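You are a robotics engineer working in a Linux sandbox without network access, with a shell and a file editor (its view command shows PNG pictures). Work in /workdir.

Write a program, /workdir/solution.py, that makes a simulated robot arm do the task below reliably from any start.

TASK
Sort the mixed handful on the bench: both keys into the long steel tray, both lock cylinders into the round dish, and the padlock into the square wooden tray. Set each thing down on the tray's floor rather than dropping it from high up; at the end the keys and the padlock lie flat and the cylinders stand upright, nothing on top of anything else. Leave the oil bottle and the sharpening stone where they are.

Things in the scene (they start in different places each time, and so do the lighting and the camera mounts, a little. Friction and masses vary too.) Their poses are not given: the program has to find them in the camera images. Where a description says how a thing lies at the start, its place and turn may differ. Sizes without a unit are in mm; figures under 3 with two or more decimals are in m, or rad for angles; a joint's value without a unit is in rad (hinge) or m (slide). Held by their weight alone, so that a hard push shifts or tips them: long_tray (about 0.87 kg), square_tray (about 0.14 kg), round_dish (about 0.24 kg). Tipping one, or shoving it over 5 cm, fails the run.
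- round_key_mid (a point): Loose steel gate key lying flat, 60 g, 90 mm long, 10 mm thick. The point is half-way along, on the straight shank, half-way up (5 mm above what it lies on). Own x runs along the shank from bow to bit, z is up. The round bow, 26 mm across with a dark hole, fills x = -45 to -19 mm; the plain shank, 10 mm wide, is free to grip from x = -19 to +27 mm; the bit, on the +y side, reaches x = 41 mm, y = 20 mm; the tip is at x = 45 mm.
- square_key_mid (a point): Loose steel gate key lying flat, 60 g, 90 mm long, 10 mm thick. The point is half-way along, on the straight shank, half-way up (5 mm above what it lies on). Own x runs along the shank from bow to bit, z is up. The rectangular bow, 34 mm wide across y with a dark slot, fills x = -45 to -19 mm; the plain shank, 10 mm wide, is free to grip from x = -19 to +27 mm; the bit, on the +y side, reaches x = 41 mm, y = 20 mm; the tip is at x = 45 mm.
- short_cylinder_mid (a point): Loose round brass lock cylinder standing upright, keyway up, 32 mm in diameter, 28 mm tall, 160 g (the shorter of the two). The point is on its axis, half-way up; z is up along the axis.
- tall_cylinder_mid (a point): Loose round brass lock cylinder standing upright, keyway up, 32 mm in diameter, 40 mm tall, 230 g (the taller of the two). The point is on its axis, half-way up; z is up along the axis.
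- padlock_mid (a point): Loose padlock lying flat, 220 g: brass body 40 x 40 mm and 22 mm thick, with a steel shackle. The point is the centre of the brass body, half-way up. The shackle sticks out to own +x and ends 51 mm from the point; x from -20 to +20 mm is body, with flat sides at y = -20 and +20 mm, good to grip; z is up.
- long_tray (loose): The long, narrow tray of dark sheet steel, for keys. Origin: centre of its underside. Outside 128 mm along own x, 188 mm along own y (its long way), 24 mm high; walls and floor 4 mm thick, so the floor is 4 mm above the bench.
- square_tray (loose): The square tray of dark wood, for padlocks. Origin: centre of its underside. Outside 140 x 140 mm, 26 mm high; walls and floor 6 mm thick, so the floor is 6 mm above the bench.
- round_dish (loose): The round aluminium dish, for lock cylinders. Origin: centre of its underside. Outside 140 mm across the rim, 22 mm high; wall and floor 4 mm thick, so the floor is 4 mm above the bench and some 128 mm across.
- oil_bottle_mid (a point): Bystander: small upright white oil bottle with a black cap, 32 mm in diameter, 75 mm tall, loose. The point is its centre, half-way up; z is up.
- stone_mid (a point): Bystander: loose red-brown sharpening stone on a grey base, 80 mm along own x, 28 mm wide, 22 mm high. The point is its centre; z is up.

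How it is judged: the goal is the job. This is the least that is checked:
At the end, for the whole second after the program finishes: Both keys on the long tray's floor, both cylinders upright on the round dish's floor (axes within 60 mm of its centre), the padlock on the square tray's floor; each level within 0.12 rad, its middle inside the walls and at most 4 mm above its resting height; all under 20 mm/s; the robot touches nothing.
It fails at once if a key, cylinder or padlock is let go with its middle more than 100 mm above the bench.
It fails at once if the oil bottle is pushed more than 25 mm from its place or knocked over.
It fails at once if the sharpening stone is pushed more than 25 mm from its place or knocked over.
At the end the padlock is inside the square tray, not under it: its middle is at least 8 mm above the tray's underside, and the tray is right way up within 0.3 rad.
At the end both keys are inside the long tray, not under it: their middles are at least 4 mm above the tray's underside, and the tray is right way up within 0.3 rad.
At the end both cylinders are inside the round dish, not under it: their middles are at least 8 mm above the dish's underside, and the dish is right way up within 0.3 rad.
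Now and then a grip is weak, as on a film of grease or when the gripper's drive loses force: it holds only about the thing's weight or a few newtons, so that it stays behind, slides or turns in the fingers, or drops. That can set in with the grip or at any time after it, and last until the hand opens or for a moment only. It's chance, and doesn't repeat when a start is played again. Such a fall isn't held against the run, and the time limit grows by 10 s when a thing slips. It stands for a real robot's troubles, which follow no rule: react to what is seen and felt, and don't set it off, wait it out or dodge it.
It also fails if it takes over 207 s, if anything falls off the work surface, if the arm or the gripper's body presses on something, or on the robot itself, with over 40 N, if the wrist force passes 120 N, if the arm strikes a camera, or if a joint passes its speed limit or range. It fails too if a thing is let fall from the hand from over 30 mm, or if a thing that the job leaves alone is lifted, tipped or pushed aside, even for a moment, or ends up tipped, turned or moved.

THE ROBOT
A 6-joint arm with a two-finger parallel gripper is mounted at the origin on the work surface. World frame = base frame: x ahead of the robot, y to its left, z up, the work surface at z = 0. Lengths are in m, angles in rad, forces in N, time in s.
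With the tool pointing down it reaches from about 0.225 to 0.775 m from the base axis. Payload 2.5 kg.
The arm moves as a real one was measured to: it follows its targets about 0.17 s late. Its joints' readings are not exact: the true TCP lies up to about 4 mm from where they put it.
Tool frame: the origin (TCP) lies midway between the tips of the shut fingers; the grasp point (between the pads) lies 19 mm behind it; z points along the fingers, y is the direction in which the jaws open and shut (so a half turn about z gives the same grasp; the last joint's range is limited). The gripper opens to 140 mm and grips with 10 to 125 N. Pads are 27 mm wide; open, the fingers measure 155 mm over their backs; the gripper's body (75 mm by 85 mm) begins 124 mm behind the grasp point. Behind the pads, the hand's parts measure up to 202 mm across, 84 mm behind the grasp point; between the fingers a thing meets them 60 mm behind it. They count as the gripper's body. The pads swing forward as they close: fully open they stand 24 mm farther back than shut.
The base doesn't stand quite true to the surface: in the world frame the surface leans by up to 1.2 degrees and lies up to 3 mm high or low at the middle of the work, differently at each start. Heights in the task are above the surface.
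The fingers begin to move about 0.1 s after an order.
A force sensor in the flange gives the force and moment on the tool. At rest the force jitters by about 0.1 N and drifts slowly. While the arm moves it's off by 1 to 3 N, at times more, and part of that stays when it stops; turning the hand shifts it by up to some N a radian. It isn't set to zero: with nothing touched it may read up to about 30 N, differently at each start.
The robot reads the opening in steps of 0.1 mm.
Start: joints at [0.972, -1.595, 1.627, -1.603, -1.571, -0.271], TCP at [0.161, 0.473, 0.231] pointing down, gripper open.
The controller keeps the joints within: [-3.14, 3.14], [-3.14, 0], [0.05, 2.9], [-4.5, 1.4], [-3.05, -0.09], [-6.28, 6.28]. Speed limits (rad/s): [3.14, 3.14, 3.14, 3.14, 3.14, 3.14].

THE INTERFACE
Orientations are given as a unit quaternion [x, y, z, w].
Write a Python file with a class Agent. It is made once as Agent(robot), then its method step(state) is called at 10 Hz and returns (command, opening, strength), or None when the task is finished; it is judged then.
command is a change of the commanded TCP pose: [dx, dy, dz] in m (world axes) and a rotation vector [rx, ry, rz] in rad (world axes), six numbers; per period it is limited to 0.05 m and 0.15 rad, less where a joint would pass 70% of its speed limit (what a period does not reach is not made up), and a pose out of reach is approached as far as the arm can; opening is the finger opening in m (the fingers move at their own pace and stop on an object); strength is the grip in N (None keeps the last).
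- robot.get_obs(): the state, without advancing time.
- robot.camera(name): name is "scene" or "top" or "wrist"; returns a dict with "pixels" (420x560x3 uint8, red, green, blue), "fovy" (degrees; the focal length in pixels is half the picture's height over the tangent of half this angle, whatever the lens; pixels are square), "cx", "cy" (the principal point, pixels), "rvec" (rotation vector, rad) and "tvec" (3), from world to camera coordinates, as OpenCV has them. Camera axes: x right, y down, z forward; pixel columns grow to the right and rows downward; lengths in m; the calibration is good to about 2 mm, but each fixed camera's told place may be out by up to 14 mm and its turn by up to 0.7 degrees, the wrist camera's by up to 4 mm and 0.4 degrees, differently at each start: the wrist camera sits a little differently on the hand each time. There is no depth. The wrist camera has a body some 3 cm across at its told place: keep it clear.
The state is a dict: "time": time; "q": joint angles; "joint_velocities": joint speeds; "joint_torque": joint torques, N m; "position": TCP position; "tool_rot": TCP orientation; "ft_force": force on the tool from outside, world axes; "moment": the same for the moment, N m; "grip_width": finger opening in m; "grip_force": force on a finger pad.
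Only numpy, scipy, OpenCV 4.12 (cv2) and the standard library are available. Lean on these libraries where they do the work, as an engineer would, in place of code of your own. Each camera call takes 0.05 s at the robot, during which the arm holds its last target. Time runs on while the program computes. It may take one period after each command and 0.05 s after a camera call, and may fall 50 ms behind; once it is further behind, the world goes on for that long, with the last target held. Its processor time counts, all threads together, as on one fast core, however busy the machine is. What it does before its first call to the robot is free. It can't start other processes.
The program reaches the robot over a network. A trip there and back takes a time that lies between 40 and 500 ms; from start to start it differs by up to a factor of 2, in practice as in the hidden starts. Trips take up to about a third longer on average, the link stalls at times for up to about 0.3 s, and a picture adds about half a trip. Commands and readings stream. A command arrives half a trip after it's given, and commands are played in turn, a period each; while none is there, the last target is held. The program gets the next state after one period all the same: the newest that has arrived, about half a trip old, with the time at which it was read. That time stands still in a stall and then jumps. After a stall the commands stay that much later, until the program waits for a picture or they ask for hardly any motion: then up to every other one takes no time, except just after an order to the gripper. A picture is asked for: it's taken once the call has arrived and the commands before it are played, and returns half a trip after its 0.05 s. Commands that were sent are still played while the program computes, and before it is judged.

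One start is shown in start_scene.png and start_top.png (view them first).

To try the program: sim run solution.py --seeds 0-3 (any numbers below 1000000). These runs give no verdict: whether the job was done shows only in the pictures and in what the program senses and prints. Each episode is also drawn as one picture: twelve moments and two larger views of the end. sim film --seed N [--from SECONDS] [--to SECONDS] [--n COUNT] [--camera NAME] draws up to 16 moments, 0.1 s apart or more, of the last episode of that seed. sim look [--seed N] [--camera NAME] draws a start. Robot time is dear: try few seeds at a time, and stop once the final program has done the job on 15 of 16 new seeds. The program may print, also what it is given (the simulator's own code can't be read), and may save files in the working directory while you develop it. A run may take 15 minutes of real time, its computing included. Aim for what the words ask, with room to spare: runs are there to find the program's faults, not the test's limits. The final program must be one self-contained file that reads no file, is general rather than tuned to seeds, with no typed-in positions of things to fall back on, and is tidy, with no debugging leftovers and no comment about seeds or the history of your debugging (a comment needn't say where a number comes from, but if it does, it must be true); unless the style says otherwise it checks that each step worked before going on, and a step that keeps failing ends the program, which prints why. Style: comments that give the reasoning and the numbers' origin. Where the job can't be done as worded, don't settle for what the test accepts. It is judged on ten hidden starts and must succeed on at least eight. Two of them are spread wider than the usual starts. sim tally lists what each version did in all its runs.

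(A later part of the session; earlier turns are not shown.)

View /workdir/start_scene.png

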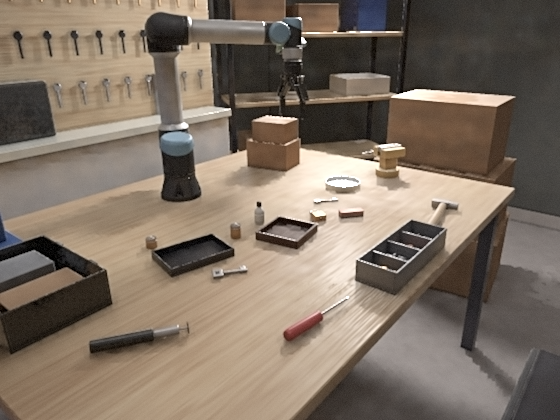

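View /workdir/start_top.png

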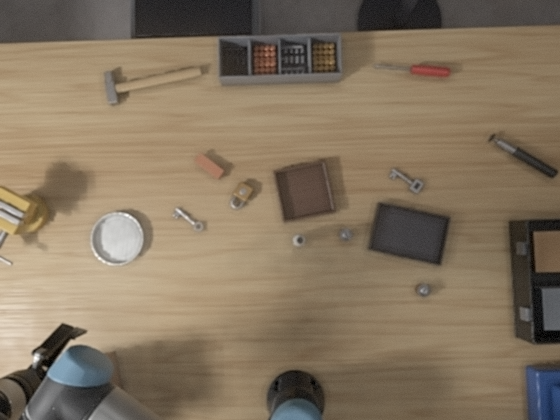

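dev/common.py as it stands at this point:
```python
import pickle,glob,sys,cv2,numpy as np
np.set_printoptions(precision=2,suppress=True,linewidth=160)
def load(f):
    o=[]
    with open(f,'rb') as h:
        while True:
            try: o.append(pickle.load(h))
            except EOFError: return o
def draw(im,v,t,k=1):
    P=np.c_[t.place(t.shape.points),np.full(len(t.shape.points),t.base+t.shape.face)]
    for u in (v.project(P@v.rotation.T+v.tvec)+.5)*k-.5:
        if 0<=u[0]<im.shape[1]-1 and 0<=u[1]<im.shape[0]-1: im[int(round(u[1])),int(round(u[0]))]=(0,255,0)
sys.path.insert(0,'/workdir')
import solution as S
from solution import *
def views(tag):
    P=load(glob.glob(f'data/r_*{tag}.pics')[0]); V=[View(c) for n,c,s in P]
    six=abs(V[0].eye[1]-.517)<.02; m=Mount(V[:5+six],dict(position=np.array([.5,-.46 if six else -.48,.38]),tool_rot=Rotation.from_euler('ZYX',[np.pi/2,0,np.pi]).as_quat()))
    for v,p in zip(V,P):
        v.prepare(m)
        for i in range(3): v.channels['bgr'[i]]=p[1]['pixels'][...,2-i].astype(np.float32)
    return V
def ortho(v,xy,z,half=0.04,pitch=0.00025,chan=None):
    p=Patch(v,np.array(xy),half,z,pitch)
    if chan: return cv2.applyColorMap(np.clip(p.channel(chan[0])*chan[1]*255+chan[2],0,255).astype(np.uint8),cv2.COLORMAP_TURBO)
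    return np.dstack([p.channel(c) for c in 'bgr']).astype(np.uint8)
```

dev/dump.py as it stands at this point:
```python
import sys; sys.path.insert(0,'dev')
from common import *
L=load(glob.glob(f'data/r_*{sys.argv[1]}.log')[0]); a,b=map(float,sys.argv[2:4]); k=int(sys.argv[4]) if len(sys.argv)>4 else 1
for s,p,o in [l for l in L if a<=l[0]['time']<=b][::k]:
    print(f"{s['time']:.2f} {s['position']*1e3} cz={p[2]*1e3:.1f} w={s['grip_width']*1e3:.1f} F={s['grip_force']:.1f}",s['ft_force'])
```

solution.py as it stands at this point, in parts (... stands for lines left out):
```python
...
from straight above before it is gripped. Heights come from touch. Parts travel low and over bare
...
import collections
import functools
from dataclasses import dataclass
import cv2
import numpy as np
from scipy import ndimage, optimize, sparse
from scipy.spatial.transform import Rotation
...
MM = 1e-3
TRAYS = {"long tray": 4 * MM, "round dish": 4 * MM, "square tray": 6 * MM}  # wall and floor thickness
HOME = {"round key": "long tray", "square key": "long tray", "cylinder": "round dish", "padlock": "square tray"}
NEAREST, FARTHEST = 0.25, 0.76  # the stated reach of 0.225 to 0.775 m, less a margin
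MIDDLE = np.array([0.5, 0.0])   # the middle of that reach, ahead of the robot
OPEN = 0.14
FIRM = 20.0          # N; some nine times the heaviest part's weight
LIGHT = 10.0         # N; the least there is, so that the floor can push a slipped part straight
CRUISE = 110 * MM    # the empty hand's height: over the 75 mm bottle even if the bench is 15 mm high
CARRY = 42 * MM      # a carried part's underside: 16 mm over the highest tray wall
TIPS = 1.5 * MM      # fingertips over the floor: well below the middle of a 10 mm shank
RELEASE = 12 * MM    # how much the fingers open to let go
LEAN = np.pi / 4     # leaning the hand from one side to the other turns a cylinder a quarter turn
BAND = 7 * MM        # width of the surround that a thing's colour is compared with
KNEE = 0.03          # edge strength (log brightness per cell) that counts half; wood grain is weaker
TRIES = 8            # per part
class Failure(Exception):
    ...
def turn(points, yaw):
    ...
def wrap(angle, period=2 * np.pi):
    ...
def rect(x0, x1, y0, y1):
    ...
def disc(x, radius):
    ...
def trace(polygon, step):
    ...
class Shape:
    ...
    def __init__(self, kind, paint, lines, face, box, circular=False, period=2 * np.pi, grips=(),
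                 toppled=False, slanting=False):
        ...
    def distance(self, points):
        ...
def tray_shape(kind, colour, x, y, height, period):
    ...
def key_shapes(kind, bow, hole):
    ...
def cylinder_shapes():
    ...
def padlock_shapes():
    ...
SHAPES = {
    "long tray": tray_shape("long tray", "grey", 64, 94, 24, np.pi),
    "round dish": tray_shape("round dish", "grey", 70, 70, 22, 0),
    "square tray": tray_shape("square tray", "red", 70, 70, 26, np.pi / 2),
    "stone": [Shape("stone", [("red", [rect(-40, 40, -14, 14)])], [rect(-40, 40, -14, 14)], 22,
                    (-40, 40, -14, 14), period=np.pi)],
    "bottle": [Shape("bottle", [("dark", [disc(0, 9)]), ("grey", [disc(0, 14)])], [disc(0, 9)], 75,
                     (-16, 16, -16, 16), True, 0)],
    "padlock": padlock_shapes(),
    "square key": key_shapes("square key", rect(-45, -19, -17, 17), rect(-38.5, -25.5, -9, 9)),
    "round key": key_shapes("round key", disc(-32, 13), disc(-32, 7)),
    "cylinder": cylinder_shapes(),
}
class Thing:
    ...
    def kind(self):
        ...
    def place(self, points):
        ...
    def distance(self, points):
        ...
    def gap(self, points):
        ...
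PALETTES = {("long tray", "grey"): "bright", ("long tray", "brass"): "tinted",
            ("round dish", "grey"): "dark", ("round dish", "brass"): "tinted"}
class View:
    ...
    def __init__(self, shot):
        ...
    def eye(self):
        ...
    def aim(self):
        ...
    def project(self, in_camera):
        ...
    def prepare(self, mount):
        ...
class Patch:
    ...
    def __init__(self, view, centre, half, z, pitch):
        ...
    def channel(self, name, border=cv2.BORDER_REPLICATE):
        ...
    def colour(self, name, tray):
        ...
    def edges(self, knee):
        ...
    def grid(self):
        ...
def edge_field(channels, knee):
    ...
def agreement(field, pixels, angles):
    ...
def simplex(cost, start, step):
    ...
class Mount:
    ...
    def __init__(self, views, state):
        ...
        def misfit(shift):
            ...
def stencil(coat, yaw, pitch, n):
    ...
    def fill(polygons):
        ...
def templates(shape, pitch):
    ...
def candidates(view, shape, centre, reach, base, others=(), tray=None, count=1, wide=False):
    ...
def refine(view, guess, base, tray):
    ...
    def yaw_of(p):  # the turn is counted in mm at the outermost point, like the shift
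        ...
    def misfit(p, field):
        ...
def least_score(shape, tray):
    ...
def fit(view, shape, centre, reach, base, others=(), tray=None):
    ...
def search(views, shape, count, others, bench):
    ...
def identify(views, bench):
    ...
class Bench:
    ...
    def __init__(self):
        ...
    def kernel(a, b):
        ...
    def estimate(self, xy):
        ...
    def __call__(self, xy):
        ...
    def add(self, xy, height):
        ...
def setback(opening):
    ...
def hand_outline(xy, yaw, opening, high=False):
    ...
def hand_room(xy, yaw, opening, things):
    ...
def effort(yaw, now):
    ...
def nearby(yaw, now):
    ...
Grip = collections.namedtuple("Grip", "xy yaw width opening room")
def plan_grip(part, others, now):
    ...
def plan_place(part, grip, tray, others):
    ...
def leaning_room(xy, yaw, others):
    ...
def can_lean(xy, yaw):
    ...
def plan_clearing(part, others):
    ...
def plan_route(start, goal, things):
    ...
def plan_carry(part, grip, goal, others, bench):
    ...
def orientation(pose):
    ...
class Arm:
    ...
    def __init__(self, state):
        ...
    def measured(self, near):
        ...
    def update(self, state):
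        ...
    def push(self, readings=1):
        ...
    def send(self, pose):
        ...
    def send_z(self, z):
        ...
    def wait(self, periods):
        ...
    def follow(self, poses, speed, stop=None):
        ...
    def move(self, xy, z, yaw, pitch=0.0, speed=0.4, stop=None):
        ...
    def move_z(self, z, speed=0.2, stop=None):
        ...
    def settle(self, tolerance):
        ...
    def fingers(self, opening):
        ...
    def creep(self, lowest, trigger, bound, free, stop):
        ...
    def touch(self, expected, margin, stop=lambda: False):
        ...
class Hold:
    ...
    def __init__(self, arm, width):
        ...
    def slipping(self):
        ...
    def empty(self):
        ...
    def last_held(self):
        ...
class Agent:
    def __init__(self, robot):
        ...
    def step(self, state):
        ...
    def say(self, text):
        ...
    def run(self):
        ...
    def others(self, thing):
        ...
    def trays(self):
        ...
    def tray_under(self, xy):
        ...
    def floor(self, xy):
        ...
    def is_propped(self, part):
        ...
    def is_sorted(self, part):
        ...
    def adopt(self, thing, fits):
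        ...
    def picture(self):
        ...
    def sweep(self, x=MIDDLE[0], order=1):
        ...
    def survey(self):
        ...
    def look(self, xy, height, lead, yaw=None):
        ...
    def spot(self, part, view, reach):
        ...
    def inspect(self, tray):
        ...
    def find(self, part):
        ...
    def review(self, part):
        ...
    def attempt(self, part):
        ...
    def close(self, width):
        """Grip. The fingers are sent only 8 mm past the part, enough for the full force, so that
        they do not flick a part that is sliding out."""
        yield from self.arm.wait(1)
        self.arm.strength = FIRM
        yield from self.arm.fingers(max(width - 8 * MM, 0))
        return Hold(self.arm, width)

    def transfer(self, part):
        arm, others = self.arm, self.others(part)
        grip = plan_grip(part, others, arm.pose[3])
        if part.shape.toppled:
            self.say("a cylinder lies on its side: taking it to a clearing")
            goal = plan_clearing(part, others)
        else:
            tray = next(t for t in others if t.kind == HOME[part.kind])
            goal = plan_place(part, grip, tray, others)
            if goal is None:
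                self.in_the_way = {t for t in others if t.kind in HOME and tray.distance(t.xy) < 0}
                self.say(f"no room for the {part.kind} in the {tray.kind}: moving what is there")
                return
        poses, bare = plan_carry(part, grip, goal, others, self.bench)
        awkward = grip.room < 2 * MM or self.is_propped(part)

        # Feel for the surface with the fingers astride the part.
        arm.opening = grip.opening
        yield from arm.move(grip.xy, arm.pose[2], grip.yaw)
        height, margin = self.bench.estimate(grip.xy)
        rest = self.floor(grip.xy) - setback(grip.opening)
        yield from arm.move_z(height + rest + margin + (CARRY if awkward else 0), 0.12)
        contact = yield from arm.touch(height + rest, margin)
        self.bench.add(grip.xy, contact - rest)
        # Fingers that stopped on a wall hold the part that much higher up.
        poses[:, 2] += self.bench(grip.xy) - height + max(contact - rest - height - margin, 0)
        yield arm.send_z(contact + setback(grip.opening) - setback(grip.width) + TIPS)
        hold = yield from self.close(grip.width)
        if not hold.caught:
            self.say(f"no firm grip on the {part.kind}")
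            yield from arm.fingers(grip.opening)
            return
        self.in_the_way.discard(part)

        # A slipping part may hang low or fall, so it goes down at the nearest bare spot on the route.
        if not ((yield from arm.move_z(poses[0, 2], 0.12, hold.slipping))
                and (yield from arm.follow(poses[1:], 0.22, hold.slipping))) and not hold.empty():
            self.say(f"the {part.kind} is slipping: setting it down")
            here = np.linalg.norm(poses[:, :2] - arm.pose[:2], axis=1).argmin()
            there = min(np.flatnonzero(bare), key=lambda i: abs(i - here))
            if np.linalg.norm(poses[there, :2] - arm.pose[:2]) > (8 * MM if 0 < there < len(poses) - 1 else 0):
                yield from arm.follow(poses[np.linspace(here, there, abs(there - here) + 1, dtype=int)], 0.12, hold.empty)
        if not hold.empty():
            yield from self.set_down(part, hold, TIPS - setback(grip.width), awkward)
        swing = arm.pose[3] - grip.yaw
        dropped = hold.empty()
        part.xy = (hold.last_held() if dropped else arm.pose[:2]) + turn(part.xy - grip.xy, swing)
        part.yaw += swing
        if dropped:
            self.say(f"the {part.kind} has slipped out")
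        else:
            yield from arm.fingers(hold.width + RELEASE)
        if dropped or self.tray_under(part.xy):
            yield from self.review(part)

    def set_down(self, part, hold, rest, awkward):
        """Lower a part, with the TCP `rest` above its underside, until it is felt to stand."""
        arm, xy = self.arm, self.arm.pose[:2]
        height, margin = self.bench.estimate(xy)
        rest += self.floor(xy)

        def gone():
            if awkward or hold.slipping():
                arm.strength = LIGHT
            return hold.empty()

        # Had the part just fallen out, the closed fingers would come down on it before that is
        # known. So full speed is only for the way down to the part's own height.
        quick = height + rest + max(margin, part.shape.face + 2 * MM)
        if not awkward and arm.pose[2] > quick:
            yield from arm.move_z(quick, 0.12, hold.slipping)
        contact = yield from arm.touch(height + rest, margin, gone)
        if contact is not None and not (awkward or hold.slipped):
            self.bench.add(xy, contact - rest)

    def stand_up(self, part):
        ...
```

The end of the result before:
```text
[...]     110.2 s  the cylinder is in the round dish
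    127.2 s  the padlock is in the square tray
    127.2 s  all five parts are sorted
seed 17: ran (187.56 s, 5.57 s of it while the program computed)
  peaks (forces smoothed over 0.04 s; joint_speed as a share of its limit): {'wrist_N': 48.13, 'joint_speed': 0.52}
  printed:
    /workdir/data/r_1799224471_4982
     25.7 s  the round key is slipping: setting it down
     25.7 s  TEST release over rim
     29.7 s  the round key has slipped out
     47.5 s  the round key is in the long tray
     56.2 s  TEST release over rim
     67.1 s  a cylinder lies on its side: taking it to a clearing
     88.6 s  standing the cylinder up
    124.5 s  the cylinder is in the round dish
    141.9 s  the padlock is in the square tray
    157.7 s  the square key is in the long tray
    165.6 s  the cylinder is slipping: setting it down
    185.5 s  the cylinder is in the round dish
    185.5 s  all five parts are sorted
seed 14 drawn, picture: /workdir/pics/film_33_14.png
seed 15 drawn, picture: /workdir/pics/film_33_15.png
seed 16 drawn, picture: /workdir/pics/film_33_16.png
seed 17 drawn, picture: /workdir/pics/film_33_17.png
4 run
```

```bash
cd /workdir; python3 - <<'E'
import sys; sys.path.insert(0,'dev')
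from common import *
L=load(glob.glob('data/r_*_4980.log')[0]); f=np.array([np.linalg.norm(s['ft_force']-L[0][0]['ft_force']) for s,p,o in L]); print(L[f.argmax()][0]['time'],f.max())
E
python3 dev/dump.py _4980 44.5 49.5; cat data/*_4980.txt | sed -n 4,22p; sed -n 12,40p data/*_4982.txt
```

View /workdir/pics/film_33_15.png

```text
45.9667 105.00441851210694
44.52 [522.53 143.2    1.62] cz=13.6 w=31.0 F=20.8 [-1.82 -0.31  2.12]
44.62 [522.53 143.2    1.62] cz=22.9 w=31.0 F=20.8 [-1.94 -0.31  2.23]
44.72 [522.31 143.18   1.76] cz=32.2 w=31.0 F=20.6 [-2.81 -0.72  0.32]
44.80 [522.22 143.18   2.79] cz=38.9 w=31.0 F=20.1 [-2.32 -0.5   0.29]
44.91 [522.2  143.18   6.35] cz=42.9 w=31.0 F=19.6 [-1.85 -1.71 -0.42]
45.01 [522.22 143.18  12.21] cz=44.2 w=30.8 F=19.6 [-2.21 -1.28  0.06]
45.11 [522.29 143.17  20.24] cz=41.0 w=30.6 F=19.6 [-2.56 -1.27  0.46]
45.22 [522.4  143.18  29.39] cz=34.8 w=30.3 F=19.6 [-2.88 -0.58  0.68]
45.30 [522.43 143.19  35.25] cz=31.6 w=29.8 F=19.6 [-2.64 -1.14  0.89]
45.41 [522.78 143.22  40.77] cz=31.6 w=24.3 F=0.0 [-3.04 -2.03  3.62]
45.52 [522.64 143.18  42.48] cz=31.6 w=24.0 F=0.0 [-2.3  -1.32  3.5 ]
45.62 [522.62 143.19  40.42] cz=31.6 w=24.0 F=0.0 [-2.18 -1.07  3.22]
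45.72 [524.   143.08  38.74] cz=39.4 w=24.1 F=34.5 [-19.63  -3.6   71.09]
45.82 [525.54 143.02  38.4 ] cz=39.4 w=24.1 F=47.1 [-25.69  -4.2   96.68]
45.92 [526.15 143.02  38.32] cz=39.4 w=24.1 F=50.2 [-26.52  -4.29 102.93]
45.97 [526.28 143.02  38.31] cz=39.4 w=24.1 F=50.8 [-26.6   -4.32 104.02]
46.10 [526.05 143.05  38.75] cz=39.4 w=24.1 F=34.1 [-14.19  -2.77  69.32]
46.20 [524.74 143.1   39.49] cz=39.4 w=26.4 F=7.1 [ 0.35 -0.93 16.88]
46.31 [522.65 143.17  39.01] cz=41.7 w=42.9 F=0.0 [-2.29 -0.58  1.79]
46.39 [522.48 143.18  39.2 ] cz=48.3 w=43.0 F=0.0 [-2.32 -0.31  2.28]
46.50 [522.47 143.18  39.37] cz=59.5 w=43.0 F=0.0 [-2.53 -0.36  1.95]
46.61 [522.43 143.18  39.41] cz=75.1 w=43.0 F=0.0 [-2.49 -0.76  2.35]
46.70 [522.37 143.18  39.71] cz=90.6 w=43.0 F=0.0 [-2.27 -0.12  2.21]
46.80 [522.31 143.17  41.7 ] cz=101.8 w=43.0 F=0.0 [-2.66 -1.12  1.19]
46.92 [522.31 143.17  48.32] cz=108.5 w=43.0 F=0.0 [-3.06 -0.85  2.27]
46.98 [522.33 143.17  53.7 ] cz=110.7 w=43.0 F=0.0 [-2.49 -1.44  2.33]
47.11 [522.55 143.17  70.89] cz=111.9 w=43.0 F=0.0 [-1.42 -1.86  2.12]
47.22 [522.74 143.19  86.2 ] cz=115.7 w=43.0 F=0.0 [-2.92 -1.91  1.93]
47.30 [522.76 143.19  96.  ] cz=119.4 w=43.0 F=0.0 [-2.76 -1.64  2.38]
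47.41 [522.71 143.18 104.72] cz=120.7 w=43.0 F=0.0 [-2.17 -1.47  3.15]
47.51 [523.43 141.76 108.91] cz=120.7 w=47.1 F=0.0 [-3.57  0.39  2.6 ]
47.58 [526.31 136.79 110.9 ] cz=120.7 w=65.3 F=0.0 [-4.44  0.49  2.49]
47.68 [535.69 121.05 113.96] cz=120.7 w=90.4 F=0.0 [-2.73  0.19  2.35]
48.39 [559.92  78.24 120.68] cz=120.7 w=140.0 F=0.0 [-2.82 -0.57  2.74]
48.46 [559.92  78.23 120.68] cz=120.7 w=140.0 F=0.0 [-2.82 -0.92  2.76]
48.56 [559.89  78.36 120.68] cz=120.7 w=140.0 F=0.0 [-2.43 -1.07  3.18]
48.65 [558.37  80.57 120.65] cz=119.3 w=130.1 F=0.0 [-2.65 -2.7   2.23]
48.76 [550.89  92.   120.57] cz=115.2 w=103.1 F=0.0 [-2.32 -1.79  3.  ]
48.88 [537.57 112.4  120.68] cz=108.4 w=71.8 F=0.0 [-3.65 -1.87  2.72]
48.92 [532.83 119.54 120.71] cz=98.8 w=61.4 F=0.0 [-3.55 -1.56  3.05]
49.05 [523.31 133.62 120.58] cz=87.9 w=52.0 F=0.0 [-3.72 -1.3   2.83]
49.19 [520.18 138.14 118.03] cz=77.0 w=52.0 F=0.0 [-1.54 -1.04  3.13]
49.28 [519.71 138.81 113.94] cz=66.0 w=52.0 F=0.0 [-1.54 -1.71  3.49]
49.39 [519.56 139.05 106.31] cz=55.1 w=52.0 F=0.0 [-2.36 -1.24  4.  ]
49.47 [519.54 139.11  99.5 ] cz=44.2 w=52.0 F=0.0 [-2.76 -0.67  3.43]
 20.3    pic 9 saw cylinder [475.16 227.62] moved [-2.41  2.29] yaw 0.00 scores 0:0.79
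 26.4    bench at [0.48 0.23] 1.5 (pred 0.0 margin 10.9)
 29.2    >> TEST middle
 34.2    bench at [0.56 0.3 ] 3.4 (pred 1.7 margin 4.2)
 37.1    pic 10 saw round dish [566.01 299.26] moved [2.33 0.48] yaw 0.00 scores 0:0.80
 37.1    pic 10 saw cylinder [561.9  302.05] moved [-1.78  3.28] yaw 2.12 scores 1:0.57
 37.1    >> the cylinder is in the round dish
 39.2    pic 11 saw cylinder [522.43 143.18] moved [3.43 1.15] yaw 0.00 scores 0:0.79
 43.4    bench at [0.52 0.14] 0.5 (pred 1.4 margin 3.4)
 45.1    >> the cylinder is slipping: setting it down
 45.1    >> TEST release over rim
 48.2    pic 12 saw cylinder [519.32 139.14] moved [-3.11 -4.04] yaw 0.00 scores 0:0.78
 51.8    bench at [0.52 0.14] 0.5 (pred 0.6 margin 1.9)
 59.9    bench at [0.59 0.27] 3.3 (pred 3.0 margin 2.1)
 62.7    pic 13 saw round dish [566.68 300.55] moved [0.67 1.29] yaw 0.00 scores 0:0.79
 62.7    pic 13 saw cylinder [562.23 301.98] moved [ 0.34 -0.07] yaw 2.26 scores 1:0.62
 62.7    pic 13 saw cylinder [586.09 270.93] moved [ 0.08 -0.33] yaw 2.27 scores 1:0.57
 62.7    >> the cylinder is in the round dish
 65.8    pic 14 saw padlock [484.31 -89.36] moved [2.38 2.41] yaw 0.63 scores 0:0.70
 44.9    bench at [ 0.69 -0.04] 2.9 (pred 2.6 margin 9.2)
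 47.5    pic 12 saw long tray [689.71 -66.57] moved [-0.61  1.73] yaw 3.07 scores 0:0.87
 47.5    pic 12 saw round key [693.07 -35.81] moved [0.57 0.56] yaw 0.43 scores 0:0.74 1:0.61
 47.5    >> the round key is in the long tray
 49.3    pic 13 saw cylinder [596.6   85.58] moved [-2.01  2.49] yaw 0.00 scores 0:0.85
 52.8    bench at [0.6  0.09] 4.0 (pred 4.1 margin 1.9)
 56.2    >> TEST release over rim
 63.5    pic 14 no cylinder
 65.1    pic 15 saw cylinder [402.61 268.12] moved [-20.51 -32.61] yaw 4.18 scores 2:0.46
 67.1    pic 16 saw cylinder [405.25 267.2 ] moved [ 2.64 -0.92] yaw 4.20 scores 2:0.62 3:0.53
 67.1    >> a cylinder lies on its side: taking it to a clearing
 71.2    bench at [0.41 0.27] 5.4 (pred 5.7 margin 2.6)
 83.8    bench at [0.3 0.2] 3.4 (pred 4.4 margin 3.9)
 88.6    pic 17 saw cylinder [301.83 199.49] moved [ 1.83 -0.51] yaw 5.30 scores 2:0.63 3:0.49
 88.6    >> standing the cylinder up
107.5    pic 18 saw cylinder [302.24 203.47] moved [0.41 3.98] yaw 0.00 scores 0:0.83
111.8    bench at [0.3 0.2] 3.6 (pred 3.6 margin 1.9)
120.8    bench at [0.44 0.34] 7.1 (pred 6.7 margin 2.2)
124.5    pic 19 saw round dish [442.42 368.69] moved [0.35 0.05] yaw 0.00 scores 0:0.82
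124.5    pic 19 saw cylinder [438.73 346.25] moved [-3.34  1.61] yaw 2.63 scores 1:0.63 0:0.49
124.5    >> the cylinder is in the round dish
126.6    pic 20 saw padlock [434.07 177.05] moved [-1.39 -0.42] yaw 0.94 scores 0:0.68
130.4    bench at [0.44 0.18] 4.1 (pred 4.2 margin 1.6)
139.3    bench at [ 0.56 -0.39] -3.2 (pred -3.6 margin 4.9)
141.9    pic 21 saw square tray [ 566.93 -387.65] moved [-1.82  2.21] yaw 0.05 scores 0:0.75
141.9    pic 21 saw padlock [ 560.59 -389.73] moved [-0.18  0.62] yaw 0.59 scores 0:0.72 0:0.71
141.9    >> the padlock is in the square tray
145.1    pic 22 saw square key [ 514.65 -141.98] moved [-2.38 -0.74] yaw 4.33 scores 0:0.76 1:0.65
149.1    bench at [ 0.51 -0.14] -0.6 (pred -0.1 margin 2.2)
```

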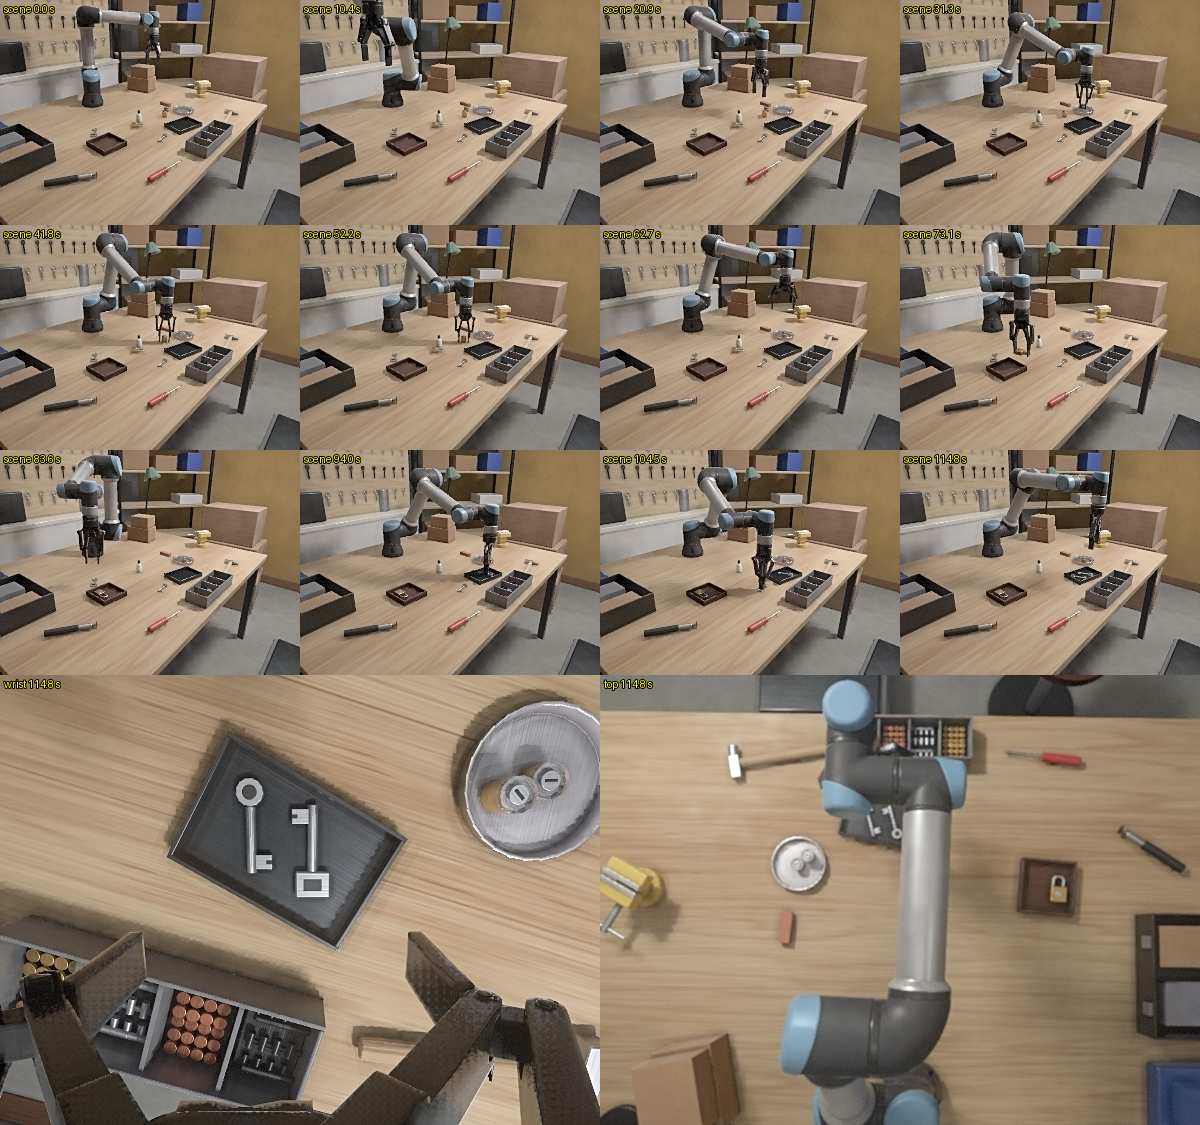

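```bash
cd /workdir; python3 - <<'E'
s=open('solution.py').read()
def rep(a,b):
    global s
    assert s.count(a)==1,(a,s.count(a)); s=s.replace(a,b)
rep('''        # known. So full speed is only for the way down to the part's own height.
        quick = height + rest + max(margin, part.shape.face + 2 * MM)''','''        # known. So full speed is only for the way down to the part's own height, which is at
        # most 6 mm more than its model's.
        quick = height + rest + max(margin, part.shape.face + 6 * MM)''')
i=s.index("        # A slipping part may hang low"); j=s.index("        swing = arm.pose[3] - grip.yaw")
s=s[:i]+'''        arrived = ((yield from arm.move_z(poses[0, 2], 0.12, hold.slipping))
                   and (yield from arm.follow(poses[1:], 0.22, hold.slipping)))
        if not arrived and not hold.empty():
            # A slipping part may hang low or fall, so it goes down at the nearest bare spot on the route.
            self.say(f"the {part.kind} is slipping: setting it down")
            here = np.linalg.norm(poses[:, :2] - arm.pose[:2], axis=1).argmin()
            there = min(np.flatnonzero(bare), key=lambda i: abs(i - here))
            if np.linalg.norm(poses[there, :2] - arm.pose[:2]) > MM:
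                way = np.linspace(here, there, abs(there - here) + 1, dtype=int)
                yield from arm.follow(poses[way], 0.12, hold.empty)
        if not hold.empty():
            yield from self.set_down(part, hold, TIPS - setback(grip.width), awkward)
'''+s[j:]
rep("    def transfer(self, part):\n",'    def transfer(self, part):\n        """Pick a part up, carry it and set it down. Whatever happens, its believed pose follows."""\n')
open('solution.py','w').write(s)
E
sed -n '/^# -* the arm/,$p' solution.py; awk 'length>120' solution.py; python3 -m pyflakes solution.py 2>&1 | head
```

```text
# ---------------------------------------------------------------- the arm

def orientation(pose):
    return Rotation.from_euler("ZYX", [pose[3], pose[4], np.pi])


class Arm:
    """Motions as generators that yield one command a period.
    A pose is (x, y, z, yaw, pitch); at pitch 0 the tool points down with its x axis along yaw."""

    def __init__(self, state):
        self.state, self.history = state, [state]
        self.pose = self.measured(0.0)
        self.opening, self.strength = OPEN, FIRM

    def measured(self, near):
        """The pose as last read, with the yaw counted from `near`."""
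        yaw, pitch, _ = Rotation.from_quat(self.state["tool_rot"]).as_euler("ZYX")
        return np.r_[self.state["position"], near + wrap(yaw - near), pitch]

    def update(self, state):
        if state["time"] > self.state["time"]:
            self.history = self.history[-30:] + [state]
        self.state = state

    def push(self, readings=1):
        """The upward force on the tool, not zeroed."""
        return np.mean([s["ft_force"][2] for s in self.history[-readings:]])

    def send(self, pose):
        rotation = (orientation(pose) * orientation(self.pose).inv()).as_rotvec()
        command = np.r_[pose[:3] - self.pose[:3], rotation]
        self.pose = np.array(pose, float)
        return command, self.opening, self.strength

    def send_z(self, z):
        return self.send(np.r_[self.pose[:2], z, self.pose[3:]])

    def wait(self, periods):
        for _ in range(periods):
            yield self.send(self.pose)

    def follow(self, poses, speed, stop=None):
        """Run through the poses with eased ends. False if `stop` cut it short."""
        poses = np.vstack([self.pose, poses])
        legs = np.diff(poses, axis=0)
        # The last joint turns by the hand's turn less the base's, and leaning swings several
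        # joints. These rates keep them under the 2.2 rad/s at which commands are cut short.
        swing = np.diff(np.arctan2(poses[:, 1], poses[:, 0]))
        seconds = np.max([np.linalg.norm(legs[:, :3], axis=1) / speed, np.abs(legs[:, 3]) / 1.4,
                          np.abs(legs[:, 3] - swing) / 1.8, np.abs(swing) / 1.4, np.abs(legs[:, 4]) / 0.6], 0)
        clock = np.r_[0, np.cumsum(seconds + 1e-6)]
        n = int(np.ceil(clock[-1] / 0.1))
        progress = np.cumsum(np.convolve(np.ones(n), [1, 2, 2, 2, 1] if n > 2 else [1, 2, 1]))
        for t in progress / progress[-1] * clock[-1]:
            if stop and stop():
                return False
            yield self.send(np.array([np.interp(t, clock, column) for column in poses.T]))
        return True

    def move(self, xy, z, yaw, pitch=0.0, speed=0.4, stop=None):
        return (yield from self.follow([np.r_[xy, z, yaw, pitch]], speed, stop))

    def move_z(self, z, speed=0.2, stop=None):
        return (yield from self.move(self.pose[:2], z, *self.pose[3:], speed, stop))

    def settle(self, tolerance):
        """Wait until the readings have caught up with the commands. If they never do, a command
        was cut short; commands being changes, the count then starts again from the readings."""
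        for _ in range(20):
            error = self.measured(self.pose[3]) - self.pose
            if np.linalg.norm(error * [1, 1, 1, 0.1, 0.1]) < tolerance:
                return
            yield self.send(self.pose)
        self.pose = self.measured(self.pose[3])

    def fingers(self, opening):
        """Work the fingers and wait until they have arrived or stopped on something."""
        self.opening, before = opening, self.state["grip_width"]
        for _ in range(20):
            yield self.send(self.pose)
            last, now = (s["grip_width"] for s in self.history[-2:])
            if abs(now - opening) < MM or (abs(now - last) < 0.1 * MM and abs(now - before) > 2 * MM):
                return

    def creep(self, lowest, trigger, bound, free, stop):
        """Go down until the force is `trigger` above `free` or the arm is held up.
        False at `lowest` or on `stop`.

        A reading is half a second or more behind its command, so the command is kept on a leash:
        never so far below the last reading that a contact could pass `bound`, whatever the link
        does. The arm's give grows with the square of its reach: contact measured 45 N/mm at
        0.27 m and 11 N/mm at 0.6 m."""
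        leash = bound * (1 / 140 + self.pose[:2] @ self.pose[:2] / 4.8) * MM
        heights = []
        while self.push() - free < trigger:
            if self.pose[2] <= lowest or stop():
                return False
            heights.append(self.state["position"][2])
            if len(heights) > 20 and abs(heights[-20] - heights[-1]) < 0.2 * MM:
                break
            yield self.send_z(np.clip(heights[-1] - leash, max(self.pose[2] - leash / 5, lowest), self.pose[2]))
        return True

    def touch(self, expected, margin, stop=lambda: False):
        """Feel for contact within `margin` of the expected TCP height and stop there. Returns the
        TCP height of contact, or None on `stop`. From higher up it comes down on a longer leash
        and presses on until what it meets does not give."""
        free = self.push(3)
        yield from self.creep(expected + margin, 25, 65, free, stop)
        for _ in range(20):
            if self.state["position"][2] - self.pose[2] < 0.5 * MM or self.push() - free > 8 or stop():
                break
            yield self.send(self.pose)
        # Motion leaves up to 3 N behind, so zero again now that the arm is still, if it is free.
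        if self.push() - free < 8:
            free = self.push(2)
        if not (yield from self.creep(expected - margin - 8 * MM, 2.5, 28, free, stop)):
            if stop():
                return None
            raise Failure("cannot feel the surface under the hand")
        # The readings themselves give way by 1 mm for every 140 N.
        contact = self.state["position"][2] + (self.push() - free) / 140 * MM
        yield self.send_z(contact + 0.2 * MM)
        return contact


class Hold:
    """Watches a grip. In a sound one the opening reads the same throughout and the pads' force
    stays within 0.3 N; any more than that means that it has weakened or the part has moved."""

    def __init__(self, arm, width):
        self.arm, self.width, self.force = arm, arm.state["grip_width"], arm.state["grip_force"]
        self.caught = abs(self.width - width) < 4 * MM and self.force > FIRM / 2
        self.slipped = False

    def slipping(self):
        state = self.arm.state
        self.slipped |= abs(state["grip_width"] - self.width) > 0.25 * MM or abs(state["grip_force"] - self.force) > 1.5
        return self.slipped

    def empty(self):
        return self.arm.state["grip_width"] < self.width - 3 * MM and self.arm.state["grip_force"] < 1

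    def last_held(self):
        """Where the TCP was at the last reading with the part in the fingers."""
        history = self.arm.history
        return next((s for s in history[::-1] if s["grip_width"] > self.width - MM), history[0])["position"][:2]


# ---------------------------------------------------------------- the job

class Agent:
    def __init__(self, robot):
        for shapes in SHAPES.values():  # free of charge before the first call to the robot
            for shape in shapes:
                templates(shape, shape.pitch)
                templates(shape, 3 * shape.pitch)
        self.robot, self.bench = robot, Bench()
        self.arm, self.mount, self.things = None, None, []
        self.in_the_way = set()  # parts that fell into a tray where they leave no room for the next
        self.job = self.run()

    def step(self, state):
        self.arm = self.arm or Arm(state)
        self.arm.update(state)
        try:
            return next(self.job, None)
        except Failure as reason:
            self.say(f"giving up: {reason}")
            return None

    def say(self, text):
        print(f"{self.arm.state['time']:5.1f} s  {text}")

    def run(self):
        yield from self.arm.move_z(self.arm.pose[2] + 0.03)  # rise first: boxes stand under the start
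        yield from self.survey()
        for tray in sorted(self.trays(), key=lambda t: t.xy[1]):
            yield from self.inspect(tray)
        tries = collections.Counter()
        while todo := [t for t in self.things if t.kind in HOME and not self.is_sorted(t)]:
            # Make room, finish the part in hand, and then go for the nearest.
            part = min(todo, key=lambda t: (t not in self.in_the_way, not tries[t],
                                            np.linalg.norm(t.xy - self.arm.pose[:2])))
            tries[part] += 1
            if tries[part] > TRIES:
                raise Failure(f"the {part.kind} is still not in its tray after {TRIES} tries")
            yield from self.attempt(part)
            if self.is_sorted(part):
                self.say(f"the {part.kind} is in the {HOME[part.kind]}")
        self.say("all five parts are sorted")

    # -- what is known

    def others(self, thing):
        return [t for t in self.things if t is not thing]

    def trays(self):
        return [t for t in self.things if t.kind in TRAYS]

    def tray_under(self, xy):
        return next((tray for tray in self.trays() if tray.distance(xy) < 0), None)

    def floor(self, xy):
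        """Height above the bench of what a thing at xy lies on."""
        tray = self.tray_under(xy)
        return TRAYS[tray.kind] if tray else 0.0

    def is_propped(self, part):
        """Whether a part overlaps a wall or another thing, by more than the fits may be out."""
        rim, under = part.place(part.shape.rim), self.tray_under(part.xy)
        if under and under.distance(rim).max() > 1.5 * MM - TRAYS[under.kind]:
            return True
        return any(t.distance(rim).min() < -3 * MM for t in self.others(part) if t is not under)

    def is_sorted(self, part):
        tray = self.tray_under(part.xy)
        return (bool(tray) and tray.kind == HOME[part.kind] and not part.shape.toppled
                and not self.is_propped(part) and part not in self.in_the_way)

    def adopt(self, thing, fits):
        """Take the best of the fits as the thing's pose; False if there are none."""
        if fits:
            vars(thing).update(vars(max(fits, key=lambda t: t.score)))
        return bool(fits)

    # -- looking

    def picture(self):
        yield from self.arm.wait(2)  # the arm follows 0.17 s late
        view = View(self.robot.camera("wrist"))
        self.arm.update(self.robot.get_obs())
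        yield from self.arm.settle(4 * MM)
        return view

    def sweep(self, x=MIDDLE[0], order=1):
        """Pictures of the whole reach ahead of the robot, from left to right. From this height each
        shows 0.4 m clear of the fingers, so at steps of 0.18 m every thing is whole in at least one."""
        views = []
        for y in np.linspace(0.44, -0.46, 6)[::order]:
            yield from self.arm.move([x, y], 0.38, np.pi / 2)
            views.append((yield from self.picture()))
        return views

    def survey(self):
        views = yield from self.sweep()
        yield from self.arm.settle(0.3 * MM)
        self.mount = Mount(views, self.arm.state)
        views = [view.prepare(self.mount) for view in views]
        try:
            self.things = identify(views, self.bench)
        except Failure as reason:
            self.say(f"{reason}: looking again from further in, where the glare falls elsewhere")
            views += [view.prepare(self.mount) for view in (yield from self.sweep(MIDDLE[0] - 0.1, -1))]
            self.things = identify(views, self.bench)

    def look(self, xy, height, lead, yaw=None):
        """A picture with xy `lead` from the TCP towards the camera, which is 75 mm off the axis.
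        The hand keeps within reach, and hardly further to the sides than the known things."""
        arm = self.arm
        clear = self.bench(arm.pose[:2]) + CRUISE
        if arm.pose[2] < clear - 0.01:
            yield from arm.move_z(clear)
        arm.opening, arm.strength = OPEN, FIRM
        yaws = arm.pose[3] + np.arange(-6, 7) * np.pi / 12 if yaw is None else np.array([yaw])
        wanted = xy - turn([lead, 0], yaws)
        radius, sides = np.linalg.norm(wanted, axis=1, keepdims=True), [t.xy[1] for t in self.things]
        stands = wanted * np.clip(radius, NEAREST, FARTHEST - 0.01) / radius
        stands[:, 1] = np.clip(stands[:, 1], min(sides) - 0.03, max(sides) + 0.03)
        best = np.argmin(0.15 * np.linalg.norm(stands - wanted, axis=1) + effort(yaws, arm.pose[3]))
        yield from arm.move(stands[best], self.bench(xy) + height, yaws[best])
        return (yield from self.picture()).prepare(self.mount)

    def spot(self, part, view, reach):
        """Fit a part around where it is thought to be; False if it is not there."""
        taken = [t for t in self.others(part) if t.kind not in TRAYS]
        bench, fits = self.bench(part.xy), []
        for tray in [None] + [t for t in self.trays() if t.distance(part.xy) < reach]:
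            base = bench + (TRAYS[tray.kind] if tray else 0)
            for shape in SHAPES[part.kind]:
                if tray or not shape.slanting:
                    fits += fit(view, shape, part.xy, reach, base, taken, tray)
        return self.adopt(part, fits)

    def inspect(self, tray):
        """Measure a tray and check the parts that should be in it."""
        inside = [t for t in self.things if t.kind in HOME and tray.distance(t.xy) < 0]
        slanting = inside and tray.kind == "round dish"
        view = yield from self.look(tray.xy, *((0.15, -0.07) if slanting else (0.17, 0.035)))
        if not self.adopt(tray, fit(view, tray.shape, tray.xy, 0.04, self.bench(tray.xy))):
            raise Failure(f"the {tray.kind} is not where it was")
        for part in inside:
            expected = part.xy
            in_place = self.spot(part, view, 0.03) and np.linalg.norm(part.xy - expected) < 8 * MM
            if not in_place and not self.spot(part, view, 0.08):
                yield from self.find(part)

    def find(self, part):
        """Search for a part that is not where it should be: close by, then everywhere."""
        for lead, reach in ((-0.04, 0.08), (0.075, 0.13)):
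            view = yield from self.look(part.xy, 0.2, lead)
            if self.spot(part, view, reach):
                return
        views = [view.prepare(self.mount) for view in (yield from self.sweep())]
        taken = [t for t in self.others(part) if t.kind not in TRAYS]
        if not self.adopt(part, [thing for shape in SHAPES[part.kind] if not shape.slanting
                                 for thing in search(views, shape, 2, taken, self.bench)]):
            raise Failure(f"cannot find the {part.kind}")

    def review(self, part):
        """See how a part has come to rest, and whether it has shifted a tray beside it."""
        for tray in self.trays():
            if tray.distance(part.xy) < 0.04:
                inside = tray.distance(part.xy) < 0
                yield from self.inspect(tray)
                if inside:
                    return
        yield from self.find(part)

    # -- handling

    def attempt(self, part):
        """Look at a part from straight above, where its height does not matter, and take it one
        step on: to its tray or, if it has toppled, to a clearing and there back on its foot."""
        others = self.others(part)
        for _ in range(3):  # look again if it was not where expected: it may still be rolling
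            expected = part.xy
            view = yield from self.look(part.xy, CRUISE + 0.01, 0.075, plan_grip(part, others, self.arm.pose[3]).yaw)
            seen = self.spot(part, view, 0.025)
            if np.linalg.norm(part.xy - expected) < 8 * MM:
                break
        if not seen:
            yield from self.find(part)
            # If it is there after all, glare hid it from above, and the slanting view must do.
            if np.linalg.norm(part.xy - expected) > 8 * MM:
                return
        if (part.shape.toppled and can_lean(part.xy, part.yaw) and leaning_room(part.xy, part.yaw, others) > -0.01
                and self.bench.estimate(part.xy)[1] < 5 * MM):
            yield from self.stand_up(part)
        elif not self.is_sorted(part):
            yield from self.transfer(part)

    def close(self, width):
        """Grip. The fingers are sent only 8 mm past the part, enough for the full force, so that
        they do not flick a part that is sliding out."""
        yield from self.arm.wait(1)
        self.arm.strength = FIRM
        yield from self.arm.fingers(max(width - 8 * MM, 0))
        return Hold(self.arm, width)

    def transfer(self, part):
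        """Pick a part up, carry it and set it down. Whatever happens, its believed pose follows."""
        arm, others = self.arm, self.others(part)
        grip = plan_grip(part, others, arm.pose[3])
        if part.shape.toppled:
            self.say("a cylinder lies on its side: taking it to a clearing")
            goal = plan_clearing(part, others)
        else:
            tray = next(t for t in others if t.kind == HOME[part.kind])
            goal = plan_place(part, grip, tray, others)
            if goal is None:
                self.in_the_way = {t for t in others if t.kind in HOME and tray.distance(t.xy) < 0}
                self.say(f"no room for the {part.kind} in the {tray.kind}: moving what is there")
                return
        poses, bare = plan_carry(part, grip, goal, others, self.bench)
        awkward = grip.room < 2 * MM or self.is_propped(part)

        # Feel for the surface with the fingers astride the part.
        arm.opening = grip.opening
        yield from arm.move(grip.xy, arm.pose[2], grip.yaw)
        height, margin = self.bench.estimate(grip.xy)
        rest = self.floor(grip.xy) - setback(grip.opening)
        yield from arm.move_z(height + rest + margin + (CARRY if awkward else 0), 0.12)
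        contact = yield from arm.touch(height + rest, margin)
        self.bench.add(grip.xy, contact - rest)
        # Fingers that stopped on a wall hold the part that much higher up.
        poses[:, 2] += self.bench(grip.xy) - height + max(contact - rest - height - margin, 0)
        yield arm.send_z(contact + setback(grip.opening) - setback(grip.width) + TIPS)
        hold = yield from self.close(grip.width)
        if not hold.caught:
            self.say(f"no firm grip on the {part.kind}")
            yield from arm.fingers(grip.opening)
            return
        self.in_the_way.discard(part)

        arrived = ((yield from arm.move_z(poses[0, 2], 0.12, hold.slipping))
                   and (yield from arm.follow(poses[1:], 0.22, hold.slipping)))
        if not arrived and not hold.empty():
            # A slipping part may hang low or fall, so it goes down at the nearest bare spot on the route.
            self.say(f"the {part.kind} is slipping: setting it down")
            here = np.linalg.norm(poses[:, :2] - arm.pose[:2], axis=1).argmin()
            there = min(np.flatnonzero(bare), key=lambda i: abs(i - here))
            if np.linalg.norm(poses[there, :2] - arm.pose[:2]) > MM:
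                way = np.linspace(here, there, abs(there - here) + 1, dtype=int)
                yield from arm.follow(poses[way], 0.12, hold.empty)
        if not hold.empty():
            yield from self.set_down(part, hold, TIPS - setback(grip.width), awkward)
        swing = arm.pose[3] - grip.yaw
        dropped = hold.empty()
        part.xy = (hold.last_held() if dropped else arm.pose[:2]) + turn(part.xy - grip.xy, swing)
        part.yaw += swing
        if dropped:
            self.say(f"the {part.kind} has slipped out")
        else:
            yield from arm.fingers(hold.width + RELEASE)
        if dropped or self.tray_under(part.xy):
            yield from self.review(part)

    def set_down(self, part, hold, rest, awkward):
        """Lower a part, with the TCP `rest` above its underside, until it is felt to stand."""
        arm, xy = self.arm, self.arm.pose[:2]
        height, margin = self.bench.estimate(xy)
        rest += self.floor(xy)

        def gone():
            if awkward or hold.slipping():
                arm.strength = LIGHT
            return hold.empty()

        # Had the part just fallen out, the closed fingers would come down on it before that is
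        # known. So full speed is only for the way down to the part's own height, which is at
        # most 6 mm more than its model's.
        quick = height + rest + max(margin, part.shape.face + 6 * MM)
        if not awkward and arm.pose[2] > quick:
            yield from arm.move_z(quick, 0.12, hold.slipping)
        contact = yield from arm.touch(height + rest, margin, gone)
        if contact is not None and not (awkward or hold.slipped):
            self.bench.add(xy, contact - rest)

    def stand_up(self, part):
        """Grip a lying cylinder with the hand leaning to its keyway end, then lean the other way."""
        self.say("standing the cylinder up")
        arm = self.arm
        yaw = nearby(part.yaw, arm.pose[3])
        lean = LEAN * np.sign(np.cos(yaw - part.yaw))
        ground, opening = self.bench(part.xy), 52 * MM
        arm.opening = opening
        yield from arm.move(part.xy, arm.pose[2], yaw, lean)
        # With the TCP 14 mm up, just under the axis, a leaning pad's corner is 5 mm off the bench.
        yield from arm.move_z(ground + 14 * MM, 0.12)
        hold = yield from self.close(32 * MM)
        # Lifted by 14 mm, the tall one's corner, 26 mm from its middle, swings clear of the bench.
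        if hold.caught and (yield from arm.move_z(ground + 28 * MM, 0.1, hold.slipping)):
            yield from arm.move(part.xy, arm.pose[2], yaw, -lean, stop=hold.slipping)
        if hold.caught and not hold.empty():
            yield from arm.wait(4)  # leaning shifts the force's zero
            yield from arm.touch(ground + 17 * MM, 5 * MM, hold.empty)  # its middle is 14 or 20 mm up
        yield from arm.fingers(opening)
        yield from arm.move_z(ground + CRUISE)
        part.shape = SHAPES["cylinder"][0]  # the next look will tell
```

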